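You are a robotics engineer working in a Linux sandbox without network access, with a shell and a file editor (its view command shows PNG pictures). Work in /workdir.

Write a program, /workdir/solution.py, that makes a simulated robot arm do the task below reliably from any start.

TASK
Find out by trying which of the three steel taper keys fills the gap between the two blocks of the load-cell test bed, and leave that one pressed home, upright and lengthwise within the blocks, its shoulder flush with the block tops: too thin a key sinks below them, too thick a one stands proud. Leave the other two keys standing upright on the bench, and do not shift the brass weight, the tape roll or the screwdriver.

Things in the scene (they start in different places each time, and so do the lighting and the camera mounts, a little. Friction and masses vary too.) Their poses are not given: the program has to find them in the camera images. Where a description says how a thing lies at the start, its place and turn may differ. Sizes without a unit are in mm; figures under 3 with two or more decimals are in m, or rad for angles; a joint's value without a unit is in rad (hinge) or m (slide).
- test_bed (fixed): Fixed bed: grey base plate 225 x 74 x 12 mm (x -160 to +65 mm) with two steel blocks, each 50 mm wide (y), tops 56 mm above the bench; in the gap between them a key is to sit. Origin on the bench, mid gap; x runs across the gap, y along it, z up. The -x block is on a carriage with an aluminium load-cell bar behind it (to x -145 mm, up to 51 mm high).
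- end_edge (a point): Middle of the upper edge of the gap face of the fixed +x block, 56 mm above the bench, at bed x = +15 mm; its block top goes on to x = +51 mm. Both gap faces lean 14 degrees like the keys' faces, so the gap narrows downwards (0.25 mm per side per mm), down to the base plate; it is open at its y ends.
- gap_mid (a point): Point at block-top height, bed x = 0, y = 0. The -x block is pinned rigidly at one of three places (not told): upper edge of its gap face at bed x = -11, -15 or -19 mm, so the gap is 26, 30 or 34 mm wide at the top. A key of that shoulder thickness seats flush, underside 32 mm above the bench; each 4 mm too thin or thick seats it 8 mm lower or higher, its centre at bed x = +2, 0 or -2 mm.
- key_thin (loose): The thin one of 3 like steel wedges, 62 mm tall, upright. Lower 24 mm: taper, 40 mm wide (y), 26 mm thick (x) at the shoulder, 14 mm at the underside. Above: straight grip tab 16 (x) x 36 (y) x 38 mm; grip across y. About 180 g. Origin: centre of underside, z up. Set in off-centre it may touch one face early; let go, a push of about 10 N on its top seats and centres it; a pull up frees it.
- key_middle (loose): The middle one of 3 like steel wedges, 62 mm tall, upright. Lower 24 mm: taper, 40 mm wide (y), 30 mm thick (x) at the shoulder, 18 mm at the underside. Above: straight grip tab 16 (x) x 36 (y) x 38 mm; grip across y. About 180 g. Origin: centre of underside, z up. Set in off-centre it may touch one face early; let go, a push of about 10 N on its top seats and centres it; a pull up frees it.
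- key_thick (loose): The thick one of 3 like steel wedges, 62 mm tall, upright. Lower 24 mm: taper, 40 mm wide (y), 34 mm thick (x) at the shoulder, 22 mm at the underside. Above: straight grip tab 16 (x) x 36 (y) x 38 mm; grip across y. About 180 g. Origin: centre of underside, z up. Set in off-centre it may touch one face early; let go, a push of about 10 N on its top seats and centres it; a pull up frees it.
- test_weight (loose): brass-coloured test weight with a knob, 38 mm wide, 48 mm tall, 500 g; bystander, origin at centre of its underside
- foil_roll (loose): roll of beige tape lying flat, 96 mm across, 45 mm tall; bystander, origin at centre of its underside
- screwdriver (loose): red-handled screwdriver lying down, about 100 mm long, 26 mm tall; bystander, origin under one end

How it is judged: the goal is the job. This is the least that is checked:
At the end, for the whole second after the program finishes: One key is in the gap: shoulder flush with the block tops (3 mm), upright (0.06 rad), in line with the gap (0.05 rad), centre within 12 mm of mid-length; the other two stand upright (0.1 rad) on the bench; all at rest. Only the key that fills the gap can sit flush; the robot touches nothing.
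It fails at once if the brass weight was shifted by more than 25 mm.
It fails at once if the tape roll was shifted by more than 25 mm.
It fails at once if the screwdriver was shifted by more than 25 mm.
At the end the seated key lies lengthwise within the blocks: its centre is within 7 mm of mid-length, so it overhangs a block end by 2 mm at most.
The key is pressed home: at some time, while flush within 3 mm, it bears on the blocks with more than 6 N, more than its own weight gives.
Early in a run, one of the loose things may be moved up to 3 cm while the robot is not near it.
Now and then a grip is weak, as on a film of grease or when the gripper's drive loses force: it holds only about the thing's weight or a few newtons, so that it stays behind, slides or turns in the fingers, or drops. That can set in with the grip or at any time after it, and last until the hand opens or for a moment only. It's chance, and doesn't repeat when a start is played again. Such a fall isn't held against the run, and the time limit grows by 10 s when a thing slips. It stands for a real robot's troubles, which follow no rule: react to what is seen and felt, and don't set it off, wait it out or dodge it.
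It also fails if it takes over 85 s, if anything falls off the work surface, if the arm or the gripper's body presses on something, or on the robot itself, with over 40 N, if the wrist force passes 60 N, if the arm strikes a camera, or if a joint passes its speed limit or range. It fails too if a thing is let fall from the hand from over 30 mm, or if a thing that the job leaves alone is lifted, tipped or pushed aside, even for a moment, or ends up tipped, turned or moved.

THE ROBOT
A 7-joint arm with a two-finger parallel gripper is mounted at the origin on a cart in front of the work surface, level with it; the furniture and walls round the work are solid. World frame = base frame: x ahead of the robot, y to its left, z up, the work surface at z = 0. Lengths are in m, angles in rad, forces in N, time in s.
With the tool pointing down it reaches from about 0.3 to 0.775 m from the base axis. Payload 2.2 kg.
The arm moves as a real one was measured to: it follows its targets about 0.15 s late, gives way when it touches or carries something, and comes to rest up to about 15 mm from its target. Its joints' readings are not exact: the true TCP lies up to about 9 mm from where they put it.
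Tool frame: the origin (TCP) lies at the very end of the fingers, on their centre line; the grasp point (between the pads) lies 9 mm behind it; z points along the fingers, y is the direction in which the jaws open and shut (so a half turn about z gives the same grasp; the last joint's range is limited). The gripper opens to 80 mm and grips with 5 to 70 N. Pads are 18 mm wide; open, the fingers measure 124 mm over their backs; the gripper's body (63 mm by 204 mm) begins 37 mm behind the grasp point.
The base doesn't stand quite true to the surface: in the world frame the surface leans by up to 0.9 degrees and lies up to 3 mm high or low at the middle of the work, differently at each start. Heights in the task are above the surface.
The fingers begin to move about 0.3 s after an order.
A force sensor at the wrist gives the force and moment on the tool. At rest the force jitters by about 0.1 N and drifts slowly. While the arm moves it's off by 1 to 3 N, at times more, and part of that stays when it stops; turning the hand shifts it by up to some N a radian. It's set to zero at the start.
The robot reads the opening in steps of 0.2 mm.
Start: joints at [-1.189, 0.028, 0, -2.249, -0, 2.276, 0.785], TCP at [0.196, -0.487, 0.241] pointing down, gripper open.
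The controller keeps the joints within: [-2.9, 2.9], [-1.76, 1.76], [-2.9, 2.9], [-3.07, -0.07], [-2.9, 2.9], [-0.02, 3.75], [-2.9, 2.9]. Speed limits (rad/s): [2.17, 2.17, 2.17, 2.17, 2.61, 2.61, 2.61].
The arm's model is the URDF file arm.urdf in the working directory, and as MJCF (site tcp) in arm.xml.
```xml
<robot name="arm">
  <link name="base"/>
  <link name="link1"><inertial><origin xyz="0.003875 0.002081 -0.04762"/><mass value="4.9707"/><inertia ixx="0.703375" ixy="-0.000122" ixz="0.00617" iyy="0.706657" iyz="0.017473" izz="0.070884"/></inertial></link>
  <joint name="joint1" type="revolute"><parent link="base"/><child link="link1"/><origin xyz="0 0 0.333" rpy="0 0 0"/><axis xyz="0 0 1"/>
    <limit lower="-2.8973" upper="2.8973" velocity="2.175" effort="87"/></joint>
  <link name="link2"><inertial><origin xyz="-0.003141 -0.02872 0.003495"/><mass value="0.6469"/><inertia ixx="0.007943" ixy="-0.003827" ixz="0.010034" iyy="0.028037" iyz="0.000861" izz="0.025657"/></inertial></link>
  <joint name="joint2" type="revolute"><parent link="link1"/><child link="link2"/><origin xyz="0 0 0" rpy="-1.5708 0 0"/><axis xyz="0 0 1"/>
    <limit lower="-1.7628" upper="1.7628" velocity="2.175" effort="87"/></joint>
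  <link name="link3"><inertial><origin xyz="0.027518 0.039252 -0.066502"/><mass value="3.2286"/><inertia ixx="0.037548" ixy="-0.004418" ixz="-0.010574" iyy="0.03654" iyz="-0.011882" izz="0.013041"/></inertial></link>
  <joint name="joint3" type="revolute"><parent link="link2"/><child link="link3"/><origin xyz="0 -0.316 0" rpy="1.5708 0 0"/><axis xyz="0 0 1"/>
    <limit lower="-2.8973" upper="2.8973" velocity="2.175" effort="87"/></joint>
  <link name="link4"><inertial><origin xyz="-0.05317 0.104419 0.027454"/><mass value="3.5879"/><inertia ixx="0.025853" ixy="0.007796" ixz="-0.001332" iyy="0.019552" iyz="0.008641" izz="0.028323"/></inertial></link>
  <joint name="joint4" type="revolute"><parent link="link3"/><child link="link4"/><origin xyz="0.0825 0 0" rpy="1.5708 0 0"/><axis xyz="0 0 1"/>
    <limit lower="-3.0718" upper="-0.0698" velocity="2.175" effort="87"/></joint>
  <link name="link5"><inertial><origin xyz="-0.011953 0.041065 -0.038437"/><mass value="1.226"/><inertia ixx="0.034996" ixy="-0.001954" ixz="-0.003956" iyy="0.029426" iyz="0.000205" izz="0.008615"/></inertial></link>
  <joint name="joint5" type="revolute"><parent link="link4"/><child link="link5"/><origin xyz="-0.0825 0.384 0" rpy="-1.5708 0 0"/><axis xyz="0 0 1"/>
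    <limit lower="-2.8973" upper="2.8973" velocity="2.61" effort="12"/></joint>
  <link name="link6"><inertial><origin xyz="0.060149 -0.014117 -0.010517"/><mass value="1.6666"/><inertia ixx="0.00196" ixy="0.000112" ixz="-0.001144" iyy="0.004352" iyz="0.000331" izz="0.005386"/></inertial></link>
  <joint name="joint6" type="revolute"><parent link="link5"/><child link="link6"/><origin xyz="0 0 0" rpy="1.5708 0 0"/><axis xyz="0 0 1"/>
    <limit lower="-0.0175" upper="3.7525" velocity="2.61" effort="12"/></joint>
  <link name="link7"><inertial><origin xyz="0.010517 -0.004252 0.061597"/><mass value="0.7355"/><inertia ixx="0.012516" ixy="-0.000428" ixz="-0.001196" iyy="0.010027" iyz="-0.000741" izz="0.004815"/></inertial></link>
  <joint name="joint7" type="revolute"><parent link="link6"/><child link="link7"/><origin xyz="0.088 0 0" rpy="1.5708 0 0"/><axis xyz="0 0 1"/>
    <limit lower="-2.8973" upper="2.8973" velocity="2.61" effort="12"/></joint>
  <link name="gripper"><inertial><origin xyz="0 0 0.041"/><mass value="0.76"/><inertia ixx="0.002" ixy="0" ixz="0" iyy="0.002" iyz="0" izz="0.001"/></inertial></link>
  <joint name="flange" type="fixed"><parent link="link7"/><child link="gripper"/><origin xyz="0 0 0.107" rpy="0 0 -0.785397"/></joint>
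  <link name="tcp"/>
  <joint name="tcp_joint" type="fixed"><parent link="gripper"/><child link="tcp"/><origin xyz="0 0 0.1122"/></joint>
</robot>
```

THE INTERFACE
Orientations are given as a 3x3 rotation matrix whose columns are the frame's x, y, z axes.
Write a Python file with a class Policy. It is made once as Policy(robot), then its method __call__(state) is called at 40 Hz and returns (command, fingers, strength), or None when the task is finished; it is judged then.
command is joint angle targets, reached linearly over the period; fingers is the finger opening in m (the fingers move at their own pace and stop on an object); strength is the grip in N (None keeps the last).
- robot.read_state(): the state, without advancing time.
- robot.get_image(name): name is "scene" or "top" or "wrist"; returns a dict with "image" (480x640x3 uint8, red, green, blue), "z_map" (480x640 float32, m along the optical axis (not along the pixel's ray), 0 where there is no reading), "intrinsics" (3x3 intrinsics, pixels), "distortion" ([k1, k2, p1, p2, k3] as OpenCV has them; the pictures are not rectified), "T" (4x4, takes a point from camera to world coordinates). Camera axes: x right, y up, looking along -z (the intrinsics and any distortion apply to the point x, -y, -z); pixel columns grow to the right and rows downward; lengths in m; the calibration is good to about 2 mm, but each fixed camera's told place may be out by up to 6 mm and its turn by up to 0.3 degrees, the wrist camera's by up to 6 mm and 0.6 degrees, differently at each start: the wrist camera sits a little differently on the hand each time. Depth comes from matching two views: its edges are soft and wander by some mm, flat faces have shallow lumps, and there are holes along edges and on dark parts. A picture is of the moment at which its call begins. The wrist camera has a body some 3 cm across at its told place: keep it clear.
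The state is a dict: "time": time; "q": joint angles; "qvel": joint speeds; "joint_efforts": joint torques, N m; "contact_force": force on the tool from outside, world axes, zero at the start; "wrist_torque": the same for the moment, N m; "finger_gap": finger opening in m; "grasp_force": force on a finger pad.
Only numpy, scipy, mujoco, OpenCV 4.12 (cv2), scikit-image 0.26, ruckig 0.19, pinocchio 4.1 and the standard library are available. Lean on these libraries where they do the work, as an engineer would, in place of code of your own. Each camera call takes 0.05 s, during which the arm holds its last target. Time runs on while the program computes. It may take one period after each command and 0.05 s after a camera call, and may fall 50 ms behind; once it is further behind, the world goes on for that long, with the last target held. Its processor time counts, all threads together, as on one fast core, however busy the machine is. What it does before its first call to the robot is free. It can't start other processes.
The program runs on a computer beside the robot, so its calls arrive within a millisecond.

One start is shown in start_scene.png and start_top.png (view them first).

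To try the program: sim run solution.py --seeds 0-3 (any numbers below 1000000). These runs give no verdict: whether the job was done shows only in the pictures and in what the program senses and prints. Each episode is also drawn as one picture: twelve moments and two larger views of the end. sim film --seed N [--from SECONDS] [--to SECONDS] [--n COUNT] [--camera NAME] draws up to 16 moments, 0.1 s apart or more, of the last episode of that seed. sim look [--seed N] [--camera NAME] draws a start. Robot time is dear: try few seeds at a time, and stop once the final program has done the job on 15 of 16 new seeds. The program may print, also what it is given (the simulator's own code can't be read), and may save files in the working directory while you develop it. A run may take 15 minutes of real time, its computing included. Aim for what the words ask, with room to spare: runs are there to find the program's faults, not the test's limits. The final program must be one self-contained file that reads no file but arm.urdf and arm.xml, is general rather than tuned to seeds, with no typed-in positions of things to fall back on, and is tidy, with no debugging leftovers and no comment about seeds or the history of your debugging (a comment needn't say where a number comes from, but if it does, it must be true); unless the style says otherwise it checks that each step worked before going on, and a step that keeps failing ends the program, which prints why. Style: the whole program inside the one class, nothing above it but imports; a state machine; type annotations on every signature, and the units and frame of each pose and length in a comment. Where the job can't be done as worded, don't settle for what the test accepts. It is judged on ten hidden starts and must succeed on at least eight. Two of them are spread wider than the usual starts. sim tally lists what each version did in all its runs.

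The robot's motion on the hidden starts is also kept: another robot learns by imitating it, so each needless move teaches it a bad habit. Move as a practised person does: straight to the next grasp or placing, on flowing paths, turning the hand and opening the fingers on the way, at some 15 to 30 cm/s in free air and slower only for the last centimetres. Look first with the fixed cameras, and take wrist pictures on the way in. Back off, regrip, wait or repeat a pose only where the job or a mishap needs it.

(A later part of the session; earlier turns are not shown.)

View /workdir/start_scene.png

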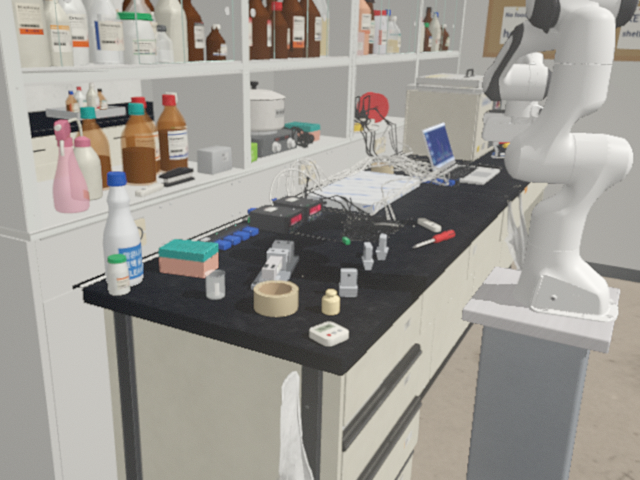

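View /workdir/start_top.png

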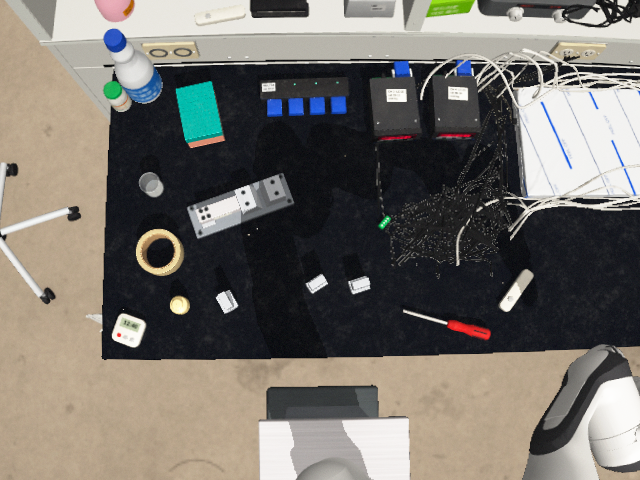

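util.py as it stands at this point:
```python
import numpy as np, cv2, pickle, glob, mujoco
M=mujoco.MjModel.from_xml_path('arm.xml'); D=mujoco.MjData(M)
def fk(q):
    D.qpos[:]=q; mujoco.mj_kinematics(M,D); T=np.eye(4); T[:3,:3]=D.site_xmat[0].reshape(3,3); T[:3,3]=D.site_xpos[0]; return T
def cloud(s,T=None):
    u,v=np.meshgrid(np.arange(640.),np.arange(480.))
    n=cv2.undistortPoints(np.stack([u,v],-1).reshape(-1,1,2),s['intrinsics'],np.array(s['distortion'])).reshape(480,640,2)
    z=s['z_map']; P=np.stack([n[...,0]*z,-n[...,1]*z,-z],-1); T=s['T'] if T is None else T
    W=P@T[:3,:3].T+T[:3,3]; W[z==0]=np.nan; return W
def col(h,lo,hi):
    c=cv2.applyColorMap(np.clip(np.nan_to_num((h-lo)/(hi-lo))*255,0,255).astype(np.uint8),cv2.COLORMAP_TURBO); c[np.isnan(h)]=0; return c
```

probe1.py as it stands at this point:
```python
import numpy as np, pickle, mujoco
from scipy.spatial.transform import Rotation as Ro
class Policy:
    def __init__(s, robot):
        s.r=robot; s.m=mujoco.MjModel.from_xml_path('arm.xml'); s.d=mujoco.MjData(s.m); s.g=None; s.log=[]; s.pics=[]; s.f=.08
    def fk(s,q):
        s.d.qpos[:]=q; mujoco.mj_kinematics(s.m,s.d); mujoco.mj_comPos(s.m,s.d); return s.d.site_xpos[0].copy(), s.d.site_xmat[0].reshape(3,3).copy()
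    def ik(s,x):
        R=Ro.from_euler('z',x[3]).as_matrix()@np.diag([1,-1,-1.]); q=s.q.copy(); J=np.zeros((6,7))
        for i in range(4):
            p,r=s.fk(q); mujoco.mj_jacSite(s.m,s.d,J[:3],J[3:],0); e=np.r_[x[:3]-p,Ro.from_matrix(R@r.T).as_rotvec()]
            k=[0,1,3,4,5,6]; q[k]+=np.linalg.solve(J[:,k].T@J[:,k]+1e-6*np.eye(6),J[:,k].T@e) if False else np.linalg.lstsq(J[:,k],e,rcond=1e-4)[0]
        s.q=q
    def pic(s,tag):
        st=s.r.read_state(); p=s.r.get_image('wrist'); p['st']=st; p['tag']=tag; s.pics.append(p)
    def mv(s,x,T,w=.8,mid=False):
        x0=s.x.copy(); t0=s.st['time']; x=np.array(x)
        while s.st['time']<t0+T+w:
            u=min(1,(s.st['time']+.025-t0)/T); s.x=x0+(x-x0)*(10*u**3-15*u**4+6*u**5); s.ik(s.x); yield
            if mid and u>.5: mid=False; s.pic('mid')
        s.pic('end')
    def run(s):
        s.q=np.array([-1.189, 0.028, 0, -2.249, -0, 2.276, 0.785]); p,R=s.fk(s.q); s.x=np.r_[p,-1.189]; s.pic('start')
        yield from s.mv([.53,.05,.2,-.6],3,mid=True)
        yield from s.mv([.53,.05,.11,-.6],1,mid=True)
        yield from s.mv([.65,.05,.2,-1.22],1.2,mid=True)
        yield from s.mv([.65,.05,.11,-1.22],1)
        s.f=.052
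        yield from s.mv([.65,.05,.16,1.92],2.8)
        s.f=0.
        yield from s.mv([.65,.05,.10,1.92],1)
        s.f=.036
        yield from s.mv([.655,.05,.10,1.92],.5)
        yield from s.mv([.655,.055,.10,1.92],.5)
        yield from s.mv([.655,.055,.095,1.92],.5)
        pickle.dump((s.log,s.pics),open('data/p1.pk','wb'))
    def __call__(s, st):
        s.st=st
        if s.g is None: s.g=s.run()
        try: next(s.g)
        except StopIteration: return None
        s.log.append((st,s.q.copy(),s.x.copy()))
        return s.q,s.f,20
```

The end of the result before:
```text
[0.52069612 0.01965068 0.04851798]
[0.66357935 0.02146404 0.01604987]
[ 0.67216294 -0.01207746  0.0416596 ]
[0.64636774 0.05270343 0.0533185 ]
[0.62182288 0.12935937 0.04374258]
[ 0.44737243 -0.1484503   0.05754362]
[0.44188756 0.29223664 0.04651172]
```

```bash
cd /workdir; sed -i 's/\[.53,.05,/[.52,.02,/; s/\[.65,.05,/[.66,.02,/; s/\[.655,.05,/[.665,.02,/; s/\[.655,.055,/[.665,.025,/' probe1.py; sim run probe1.py --seeds 1
python -c "
from util import *
np.set_printoptions(precision=4,suppress=True,linewidth=200)
L,P=pickle.load(open('data/p1.pk','rb'))
I=[p['image'][...,::-1] for p in P[1:10]]
cv2.imwrite('m.png',np.vstack([np.hstack(I[i:i+3]) for i in (0,3,6)]))
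I=[col(cloud(p)[...,2],-.01,.07) for p in P[1:10]]
cv2.imwrite('m2.png',np.vstack([np.hstack(I[i:i+3]) for i in (0,3,6)]))
for p in P: print((np.linalg.inv(fk(p['st']['q']))@p['T'])[:3,3],p['tag'])
for st,q,x in L[::8]: print(round(st['time'],3),x,(fk(st['q'])[:3,3]-x[:3]).round(4)*1000,(st['q']-q)*1000,st['contact_force'].round(1),round(st['finger_gap'],4))
"; python -c "import matplotlib"
```

View /workdir/m.png

View /workdir/m2.png

```text
seed 1: ran (20.07 s)
  peaks (forces smoothed over 0.04 s; joint_speed as a share of its limit): {'wrist_N': 2.7, 'joint_speed': 0.8}
seed 1 drawn, picture: /workdir/pics/film_4_1.png
1 run
[ 0.0703 -0.0115 -0.0937] start
[ 0.0703 -0.0115 -0.0937] mid
[ 0.0703 -0.0115 -0.0937] end
[ 0.0703 -0.0115 -0.0937] mid
[ 0.0703 -0.0115 -0.0937] end
[ 0.0703 -0.0115 -0.0937] mid
[ 0.0703 -0.0115 -0.0937] end
[ 0.0703 -0.0115 -0.0937] end
[ 0.0703 -0.0115 -0.0937] end
[ 0.0703 -0.0115 -0.0937] end
[ 0.0703 -0.0115 -0.0937] end
[ 0.0703 -0.0115 -0.0937] end
[ 0.0703 -0.0115 -0.0937] end
0.0 [ 0.1955 -0.487   0.2409 -1.189 ] [ 0.  -0.1 -1.6] [-0.1068  4.3748  0.1006  1.7414  0.0095 -0.9473 -0.0083] [0. 0. 0.] 0.0805
0.25 [ 0.1977 -0.4836  0.2406 -1.1851] [-2.1 -3.5 -1.4] [-6.3724 10.3718  0.1003 10.1001  0.0056 -3.3076 -2.3373] [-0.   0.  -0.2] 0.0805
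0.45 [ 0.2055 -0.4714  0.2396 -1.1708] [ -8.4 -14.5  -1. ] [-27.1673  31.6317   1.3617  38.0473   0.0097 -11.4779 -11.2407] [-0.8 -0.3  0.4] 0.08
0.65 [ 0.2211 -0.447   0.2376 -1.1425] [-13.4 -27.8  -4. ] [-51.5273  68.3037   4.4413  77.1996   0.0095 -26.1215 -31.1444] [-0.2 -0.5 -1.2] 0.08
0.85 [ 0.2449 -0.4098  0.2346 -1.0993] [-18.8 -39.3  -4.1] [-79.9717  92.0332   7.847  105.9948   0.0086 -44.821  -52.0184] [-1.  -1.1 -0.6] 0.08
1.05 [ 0.2761 -0.3611  0.2307 -1.0428] [-23.4 -47.6  -2.3] [-111.1127   95.4784   12.3931  112.0718    0.0084  -54.145   -68.086 ] [-1.5 -0.8  1.4] 0.08
1.25 [ 0.3128 -0.3037  0.2261 -0.9761] [-27.  -52.9  -1.5] [-140.9739   82.2497   17.0986   95.5183    0.0096  -51.8307  -84.8861] [-0.1 -0.2  0.1] 0.08
1.45 [ 0.3527 -0.2414  0.2211 -0.9037] [-29.5 -54.6  -0.4] [-161.2355   49.9365   21.1526   61.24      0.0123  -47.1009  -96.7626] [ 2.   1.1 -0.8] 0.08
1.7 [ 0.4027 -0.1633  0.2148 -0.8129] [-34.6 -56.8   1.6] [-175.6207   -6.6208   23.426     5.2377    0.0073  -39.8572 -102.5828] [-3.1 -3.6 -0.6] 0.08
1.9 [ 0.4395 -0.1059  0.2101 -0.7462] [-34.  -45.2   4.4] [-143.3315  -58.2634   24.7908  -47.0505    0.0112  -24.6365  -80.1105] [1.  2.  1.7] 0.08
2.1 [ 0.4706 -0.0572  0.2062 -0.6897] [-33.5 -34.7   5.5] [-110.0974  -86.0718   25.0059  -82.1815    0.0106   -6.5671  -56.6499] [ 0.2  1.2 -0.3] 0.08
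2.3 [ 0.4944 -0.02    0.2032 -0.6465] [-27.8 -27.7   4.7] [-85.849  -78.201   25.0102 -80.9135   0.0115   1.4257 -43.2498] [2.  1.3 0.3] 0.08
2.5 [ 0.51    0.0044  0.2013 -0.6182] [-19.4 -17.    1.9] [-59.3195 -54.1878  25.0059 -63.1455   0.0085   7.9099 -30.4929] [1.4 1.7 0.1] 0.08
2.7 [ 0.5178  0.0166  0.2003 -0.6039] [-11.1  -7.8  -0.3] [-39.0697 -29.5895  24.1238 -40.3799   0.0122  12.1745 -24.1802] [0.8 0.3 0.6] 0.08
2.9 [ 0.52    0.0199  0.2    -0.6001] [-4.9 -1.7 -1.8] [-24.4988 -11.1555  21.2198 -21.2646   0.0125  13.4528 -22.1996] [ 0.3  1.  -0.1] 0.08
3.1 [ 0.52  0.02  0.2  -0.6 ] [-2.6 -0.3 -2.3] [-19.8546  -4.4413  19.1726 -13.9981   0.0073  13.4881 -22.1812] [0.4 0.7 0. ] 0.08
3.3 [ 0.52  0.02  0.2  -0.6 ] [-2.6 -0.7 -2.2] [-19.846   -4.3863  18.3432 -13.8314   0.0079  13.4769 -22.1831] [0.3 0.5 0.1] 0.08
3.5 [ 0.52  0.02  0.2  -0.6 ] [-2.6 -0.7 -2.2] [-19.8091  -4.3891  18.3429 -13.8342   0.0068  13.4863 -22.1833] [0.5 0.8 0. ] 0.08
3.7 [ 0.52  0.02  0.2  -0.6 ] [-2.6 -0.7 -2.2] [-19.8066  -4.3915  18.3399 -13.8375   0.0058  13.4833 -22.1826] [0.5 0.6 0. ] 0.08
3.95 [ 0.52    0.02    0.1964 -0.6   ] [-2.6 -0.7  1.4] [-19.8088 -10.9643  18.3404 -11.3506   0.0142   4.4201 -22.179 ] [0.5 0.6 0. ] 0.08
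4.15 [ 0.52    0.02    0.1752 -0.6   ] [-3.4 -0.7 19.4] [-19.8044 -44.746   18.3406   0.9537   0.0116 -47.7338 -22.1787] [0.8 0.4 1.1] 0.08
4.4 [ 0.52    0.02    0.1348 -0.6   ] [-4.5 -0.6 30.8] [-19.7989 -69.0206  18.3179   8.6832   0.0119 -96.6983 -22.1788] [0.1 1.1 1.2] 0.08
4.6 [ 0.52    0.02    0.1136 -0.6   ] [-4.4 -0.5 18.3] [-19.8022 -44.3327  18.0792   3.4529   0.015  -70.0537 -22.1816] [1.4 0.1 0.6] 0.08
4.8 [ 0.52  0.02  0.11 -0.6 ] [-4.  -0.4 -2.6] [-19.8011   3.4838  17.7945   2.6964   0.0089 -21.1615 -22.1839] [ 0.5  0.6 -0.6] 0.08
5.0 [ 0.52  0.02  0.11 -0.6 ] [-2.9 -0.4 -4.6] [-19.7458   9.3606  17.7382   3.7662   0.0102 -12.3001 -22.1788] [0.4 0.3 0.2] 0.08
5.2 [ 0.52  0.02  0.11 -0.6 ] [-2.6 -0.4 -4.4] [-19.6979   9.3661  17.7428   4.3312   0.0095 -12.2999 -22.1813] [0.5 0.7 0. ] 0.08
5.4 [ 0.52  0.02  0.11 -0.6 ] [-2.6 -0.4 -4.4] [-19.7022   9.3597  17.7446   4.3251   0.0117 -12.3006 -22.1882] [0.4 0.5 0.1] 0.08
5.6 [ 0.52    0.02    0.11   -0.6001] [-2.6 -0.4 -4.4] [-19.6985   9.3491  17.7381   4.2879   0.0107 -12.2658 -22.2387] [0.4 0.6 0.1] 0.08
5.85 [ 0.5316  0.02    0.1174 -0.6513] [-13.4  -0.4 -11.3] [-18.8625   0.7474  17.6753 -35.1596   0.0105  20.1531 -70.2553] [-0.1  0.7 -0.5] 0.08
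6.05 [ 0.5634  0.02    0.1379 -0.7924] [-30.1  -0.2 -20.9] [ -16.7415  -29.4063   17.1255 -123.2306    0.0095  107.5564 -158.6915] [ 0.3 -0.5  0.4] 0.08
6.3 [ 0.6166  0.02    0.1721 -1.0276] [-40.9   0.2 -20.3] [ -13.6926  -81.5432   15.6315 -201.6833    0.0072  157.6774 -217.8386] [2.  0.1 0.3] 0.08
6.5 [ 0.6484  0.02    0.1926 -1.1687] [-33.5   0.3 -14.2] [ -12.0974  -87.1529   13.9028 -189.5068    0.0108  142.7407 -183.9742] [ 0.9 -0.7 -0.7] 0.08
6.7 [ 0.6597  0.02    0.1998 -1.2186] [-12.    0.4  -2.9] [-11.572  -46.9469  12.6752 -91.4119   0.0078  78.2435 -91.0873] [-0.7 -1.9  1.3] 0.08
6.9 [ 0.66  0.02  0.2  -1.22] [-1.1  0.4 -2.7] [-11.5553 -11.1902  12.3247 -31.3034   0.01    43.146  -35.3776] [ 0.4 -0.  -0.3] 0.08
7.1 [ 0.66  0.02  0.2  -1.22] [-0.3  0.4 -3.8] [-11.5578  -5.5265  12.3235 -24.3216   0.0049  37.9155 -25.5538] [ 0.  0. -0.] 0.08
7.3 [ 0.66  0.02  0.2  -1.22] [-0.2  0.4 -3.5] [-11.5572  -5.5234  12.3206 -23.3827   0.0069  36.7037 -24.212 ] [-0.1 -0.1 -0.1] 0.08
7.5 [ 0.66  0.02  0.2  -1.22] [-0.2  0.4 -3.5] [-11.5553  -5.5234  12.3225 -23.3863   0.0069  36.5951 -24.0365] [-0.1  0.   0.2] 0.08
7.75 [ 0.66    0.02    0.1964 -1.22  ] [-0.2  0.4  0.2] [-11.5574 -10.3306  12.3267 -20.8802   0.0097  29.2782 -24.0086] [-0.1 -0.2  0.1] 0.08
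7.95 [ 0.66    0.02    0.1752 -1.22  ] [-0.9  0.4 18.1] [-11.5535 -34.8339  12.3218  -8.5265   0.011  -12.4102 -23.9658] [0.8 0.2 1.4] 0.08
8.15 [ 0.66    0.02    0.1425 -1.22  ] [-5.   0.3 28.8] [-11.5542 -50.7155  12.2273   3.3976   0.0046 -69.6116 -23.8808] [ 0.4 -1.   0.7] 0.08
8.35 [ 0.66    0.02    0.1171 -1.22  ] [-4.5  0.3 18.6] [-11.5564 -32.5395  12.0556   6.019    0.0101 -62.813  -23.8704] [-0.7  0.3 -0.4] 0.08
8.55 [ 0.66  0.02  0.11 -1.22] [-3.8  0.3 -0.5] [-11.5543   0.8311  11.9683   6.01     0.0056 -28.5772 -23.8693] [-0.2  0.5 -1. ] 0.08
8.75 [ 0.66  0.02  0.11 -1.22] [-3.   0.3 -4.4] [-11.5563   8.3809  11.9624   6.2182   0.0109 -17.5369 -23.8697] [0.1 0.  0.1] 0.08
8.95 [ 0.66  0.02  0.11 -1.22] [-2.8  0.3 -4.4] [-11.5569   8.3843  11.9636   6.2129   0.0118 -16.7402 -23.8689] [0.  0.1 0. ] 0.08
9.15 [ 0.66  0.02  0.11 -1.22] [-2.8  0.3 -4.4] [-11.5522   8.3759  11.9611   6.2136   0.0061 -16.7189 -23.8674] [0.2 0.2 0. ] 0.08
9.35 [ 0.66  0.02  0.11 -1.22] [-2.8  0.3 -4.4] [-11.5624   8.3797  11.9632   6.2132   0.0102 -16.7223 -23.8682] [0. 0. 0.] 0.08
9.6 [ 0.66    0.02    0.1102 -1.2056] [-2.8  0.3 -4.6] [-11.5531   8.781   11.9658   6.222    0.0059 -16.3221  -9.4783] [0.1 0.1 0.1] 0.08
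9.8 [ 0.66    0.02    0.1114 -1.1337] [-2.8  0.3 -5.7] [-11.5446  10.7989  11.9598   6.2532   0.0073 -14.2101  62.4244] [-0.1  0.   0.2] 0.0778
10.0 [ 0.66    0.02    0.1139 -0.9773] [-2.4  0.5 -7.8] [-11.2733  15.1636  11.9616   7.2483   0.0076  -9.8047 166.2124] [ 0.5  0.4 -0.2] 0.0593
10.2 [ 0.66    0.02    0.1178 -0.73  ] [-1.   0.6 -9.9] [-11.2718  20.7011  11.9648   9.5562   0.0066  -2.9009 263.6457] [0.3 0.5 1. ] 0.0521
10.4 [ 0.66    0.02    0.123  -0.4016] [  0.4   0.6 -11. ] [-11.2748  23.4428  11.9595   9.4011   0.008    6.3589 351.1093] [ 0.9  0.3 -0.5] 0.0519
10.6 [ 0.66    0.02    0.1292 -0.0142] [  2.2   0.6 -11.7] [-11.2721  25.5577  11.9604   8.7861   0.0029  17.3913 417.0026] [ 2.   0.8 -0.4] 0.0519
10.8 [0.66   0.02   0.1358 0.4026] [  4.2   0.7 -12.2] [-11.2728  27.3336  11.9602   7.7856   0.0111  29.4001 452.5488] [-0.7  2.8 -0.6] 0.0519
11.0 [0.66   0.02   0.1424 0.815 ] [  6.2   0.7 -12.2] [-11.2714  28.1474  11.9568   6.4418   0.0098  41.2673 453.2272] [0.2 0.4 0.6] 0.0519
11.2 [0.66   0.02   0.1484 1.1903] [  6.6   0.7 -11.8] [-11.2727  26.9944  11.9631   4.919    0.0042  44.3874 418.9904] [-0.5  2.4  0.7] 0.0519
11.4 [0.66   0.02   0.1533 1.5   ] [  6.3   0.7 -10.6] [-11.2773  24.1172  11.9605   3.4416   0.0092  42.7689 354.1953] [ 0.2  1.8 -1.5] 0.0519
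11.6 [0.66   0.02   0.1569 1.725 ] [ 5.9  0.6 -9.5] [-11.274   21.304   11.9618   2.2426   0.0048  40.2838 267.5629] [-2.1  2.3 -0.2] 0.0519
11.8 [0.66   0.02   0.159  1.8589] [ 5.4  0.6 -8.4] [-11.2698  18.7974  11.9577   1.4756   0.      37.5619 172.3766] [-0.8  2.6  0.1] 0.0519
12.0 [0.66   0.02   0.1599 1.913 ] [ 5.2  0.6 -7.4] [-11.2763  16.8013  11.9579   1.1626   0.0061  35.0762  86.3723] [-0.5  1.3 -0.4] 0.0519
12.2 [0.66 0.02 0.16 1.92] [ 5.   0.6 -7. ] [-11.2685  15.8802  11.9619   1.1213   0.0081  33.6688  31.7667] [-1.3  2.3  0. ] 0.0519
12.4 [0.66 0.02 0.16 1.92] [ 4.9  0.6 -7. ] [-11.2173  15.8569  11.9632   1.1186   0.0107  33.4231  17.6066] [-1.3  1.7  0.2] 0.0519
12.6 [0.66 0.02 0.16 1.92] [ 4.9  0.7 -7. ] [-11.1259  15.8584  11.9627   1.123    0.0081  33.4055  15.717 ] [-1.4  1.9  0.3] 0.0519
12.8 [0.66 0.02 0.16 1.92] [ 4.9  0.7 -7. ] [-11.1233  15.8552  11.9614   1.1207   0.0074  33.4005  15.4565] [-1.3  2.   0.3] 0.0519
13.0 [0.66 0.02 0.16 1.92] [ 4.9  0.7 -7. ] [-11.1224  15.8413  11.9607   1.1221   0.0096  33.3805  15.4178] [-1.4  1.9  0.2] 0.0519
13.25 [0.66   0.02   0.1521 1.92  ] [4.9 0.7 0.9] [-11.1238   3.6737  11.962    3.8201   0.0045  18.2335  15.4129] [-1.2  2.1  0.3] 0.0519
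13.45 [0.66   0.02   0.1328 1.92  ] [ 2.5  0.6 16.5] [-11.1225 -24.6604  11.9615   4.0891   0.0064 -17.8563  15.4169] [-1.6  1.1  1.2] 0.0458
13.65 [0.66   0.02   0.1119 1.92  ] [-3.3  0.5 17.7] [-11.1276 -31.984   11.9639   2.3683   0.0072 -50.7     15.3455] [-0.6  1.9 -0.3] 0.0263
13.85 [0.66  0.02  0.101 1.92 ] [-4.1  0.6  5.6] [-11.1299 -11.9152  11.9621   1.7123   0.0075 -34.5375  15.1092] [-0.8  2.2 -1.5] 0.0063
14.05 [0.66 0.02 0.1  1.92] [-3.9  0.6 -3.3] [-11.1209   3.856   11.9609   1.6115   0.0063 -16.6204  15.0084] [-1.2  1.8 -0.1] 0.0005
14.25 [0.66 0.02 0.1  1.92] [-3.4  0.6 -3.2] [-11.1251   4.0481  11.9637   1.729    0.0132 -14.6277  15.0141] [-1.3  2.   0.3] 0.0005
14.45 [0.66 0.02 0.1  1.92] [-3.4  0.6 -3.2] [-11.1236   4.0502  11.9645   1.7286   0.0094 -14.5369  15.0075] [-1.5  1.9  0.2] 0.0005
14.65 [0.66 0.02 0.1  1.92] [-3.4  0.6 -3.2] [-11.1224   4.0508  11.9618   1.7277   0.008  -14.5329  15.0088] [-1.3  1.8  0.2] 0.0005
14.9 [0.6605 0.02   0.1    1.92  ] [-3.9  0.6 -3.2] [-11.1032   2.7023  11.9625  -0.666    0.0085 -13.4891  15.0294] [-1.3  2.1  0.1] 0.0005
15.1 [0.6638 0.02   0.1    1.92  ] [-7.   0.6 -3. ] [-10.9472  -5.9541  11.9633 -15.571    0.0072  -6.6362  15.1856] [-1.4  1.6  0.1] 0.0005
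15.3 [0.665 0.02  0.1   1.92 ] [-6.   0.7 -1. ] [-10.8956  -9.0282  11.9641 -16.1467   0.009   -4.2218  15.2398] [-1.5  2.3 -0.3] 0.0113
15.5 [0.665 0.02  0.1   1.92 ] [-5.1  0.7 -0.7] [-10.8955  -7.8255  11.9624 -13.5569   0.0117  -4.2268  15.2403] [-1.2  1.8 -0.1] 0.0311
15.7 [0.665 0.02  0.1   1.92 ] [-5.1  0.7 -1.2] [-10.8926  -6.8406  11.9646 -13.0354   0.0103  -4.2296  15.2359] [-1.4  1.6 -0.2] 0.0359
15.9 [0.665 0.02  0.1   1.92 ] [-5.   0.7 -1.1] [-10.8962  -6.8359  11.961  -12.8056   0.0064  -4.2294  15.2353] [-1.3  1.9 -0. ] 0.0359
16.1 [0.665 0.02  0.1   1.92 ] [-5.   0.7 -1.1] [-10.9067  -6.8303  11.962  -12.798    0.0057  -4.2297  15.231 ] [-1.3  1.9 -0. ] 0.0359
16.35 [0.665 0.023 0.1   1.92 ] [-5.  -2.2 -1.1] [-15.2165  -7.086   11.9601 -13.2461   0.0097  -4.0345  10.7837] [-1.6  1.6 -0.1] 0.0359
16.55 [0.665 0.025 0.1   1.92 ] [-5.  -1.5 -1. ] [-14.1482  -7.2641  11.9605 -13.4563   0.0068  -3.8794   7.7358] [-1.6  1.9 -0.2] 0.0359
16.75 [0.665 0.025 0.1   1.92 ] [-5.1  0.9 -1. ] [-10.5262  -7.1929  11.9579 -13.3116   0.01    -3.8817   7.7261] [-1.5  2.   0.3] 0.0359
16.95 [0.665 0.025 0.1   1.92 ] [-5.1  0.9 -1. ] [-10.5257  -7.1213  11.9575 -13.227    0.0051  -3.8815   7.7239] [-1.5  1.7  0.2] 0.0359
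17.15 [0.665 0.025 0.1   1.92 ] [-5.   0.9 -1. ] [-10.531   -7.105   11.9615 -13.2033   0.0062  -3.8809   7.7246] [-1.3  1.8  0. ] 0.0359
17.35 [0.665 0.025 0.1   1.92 ] [-5.   0.9 -1. ] [-10.5281  -7.0976  11.959  -13.1954   0.0075  -3.8802   7.7251] [-1.4  1.8 -0.1] 0.0359
17.6 [0.665  0.025  0.0984 1.92  ] [-5.1  0.9  0.5] [-10.5273  -9.933   11.9593 -13.3807   0.0106  -6.5443   7.7262] [-1.3  1.8  0.2] 0.0359
17.8 [0.665  0.025  0.0953 1.92  ] [-5.6  0.9  2.1] [-10.5288 -13.1719  11.963  -13.7895   0.0051 -11.771    7.7245] [-1.4  2.   0.2] 0.0359
18.0 [0.665 0.025 0.095 1.92 ] [-6.2  0.9 -1. ] [-10.5317  -7.5292  11.9601 -12.1953   0.0096 -11.5392   7.729 ] [-1.4  2.   0. ] 0.0359
18.2 [0.665 0.025 0.095 1.92 ] [-5.6  0.9 -1.2] [-10.5283  -5.9089  11.9654 -10.1789   0.0083 -11.3325   7.7262] [-1.1  1.9  0.2] 0.0359
18.4 [0.665 0.025 0.095 1.92 ] [-5.5  0.9 -1. ] [-10.5295  -5.9112  11.9624  -9.8013   0.0093 -11.3329   7.7273] [-1.1  1.7  0. ] 0.0359
18.6 [0.665 0.025 0.095 1.92 ] [-5.5  0.9 -1. ] [-10.5222  -5.91    11.9588  -9.7941   0.007  -11.3328   7.7285] [-1.4  1.8  0.1] 0.0359
Traceback (most recent call last):
  File "<string>", line 1, in <module>
    import matplotlib
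ModuleNotFoundError: No module named 'matplotlib'
```

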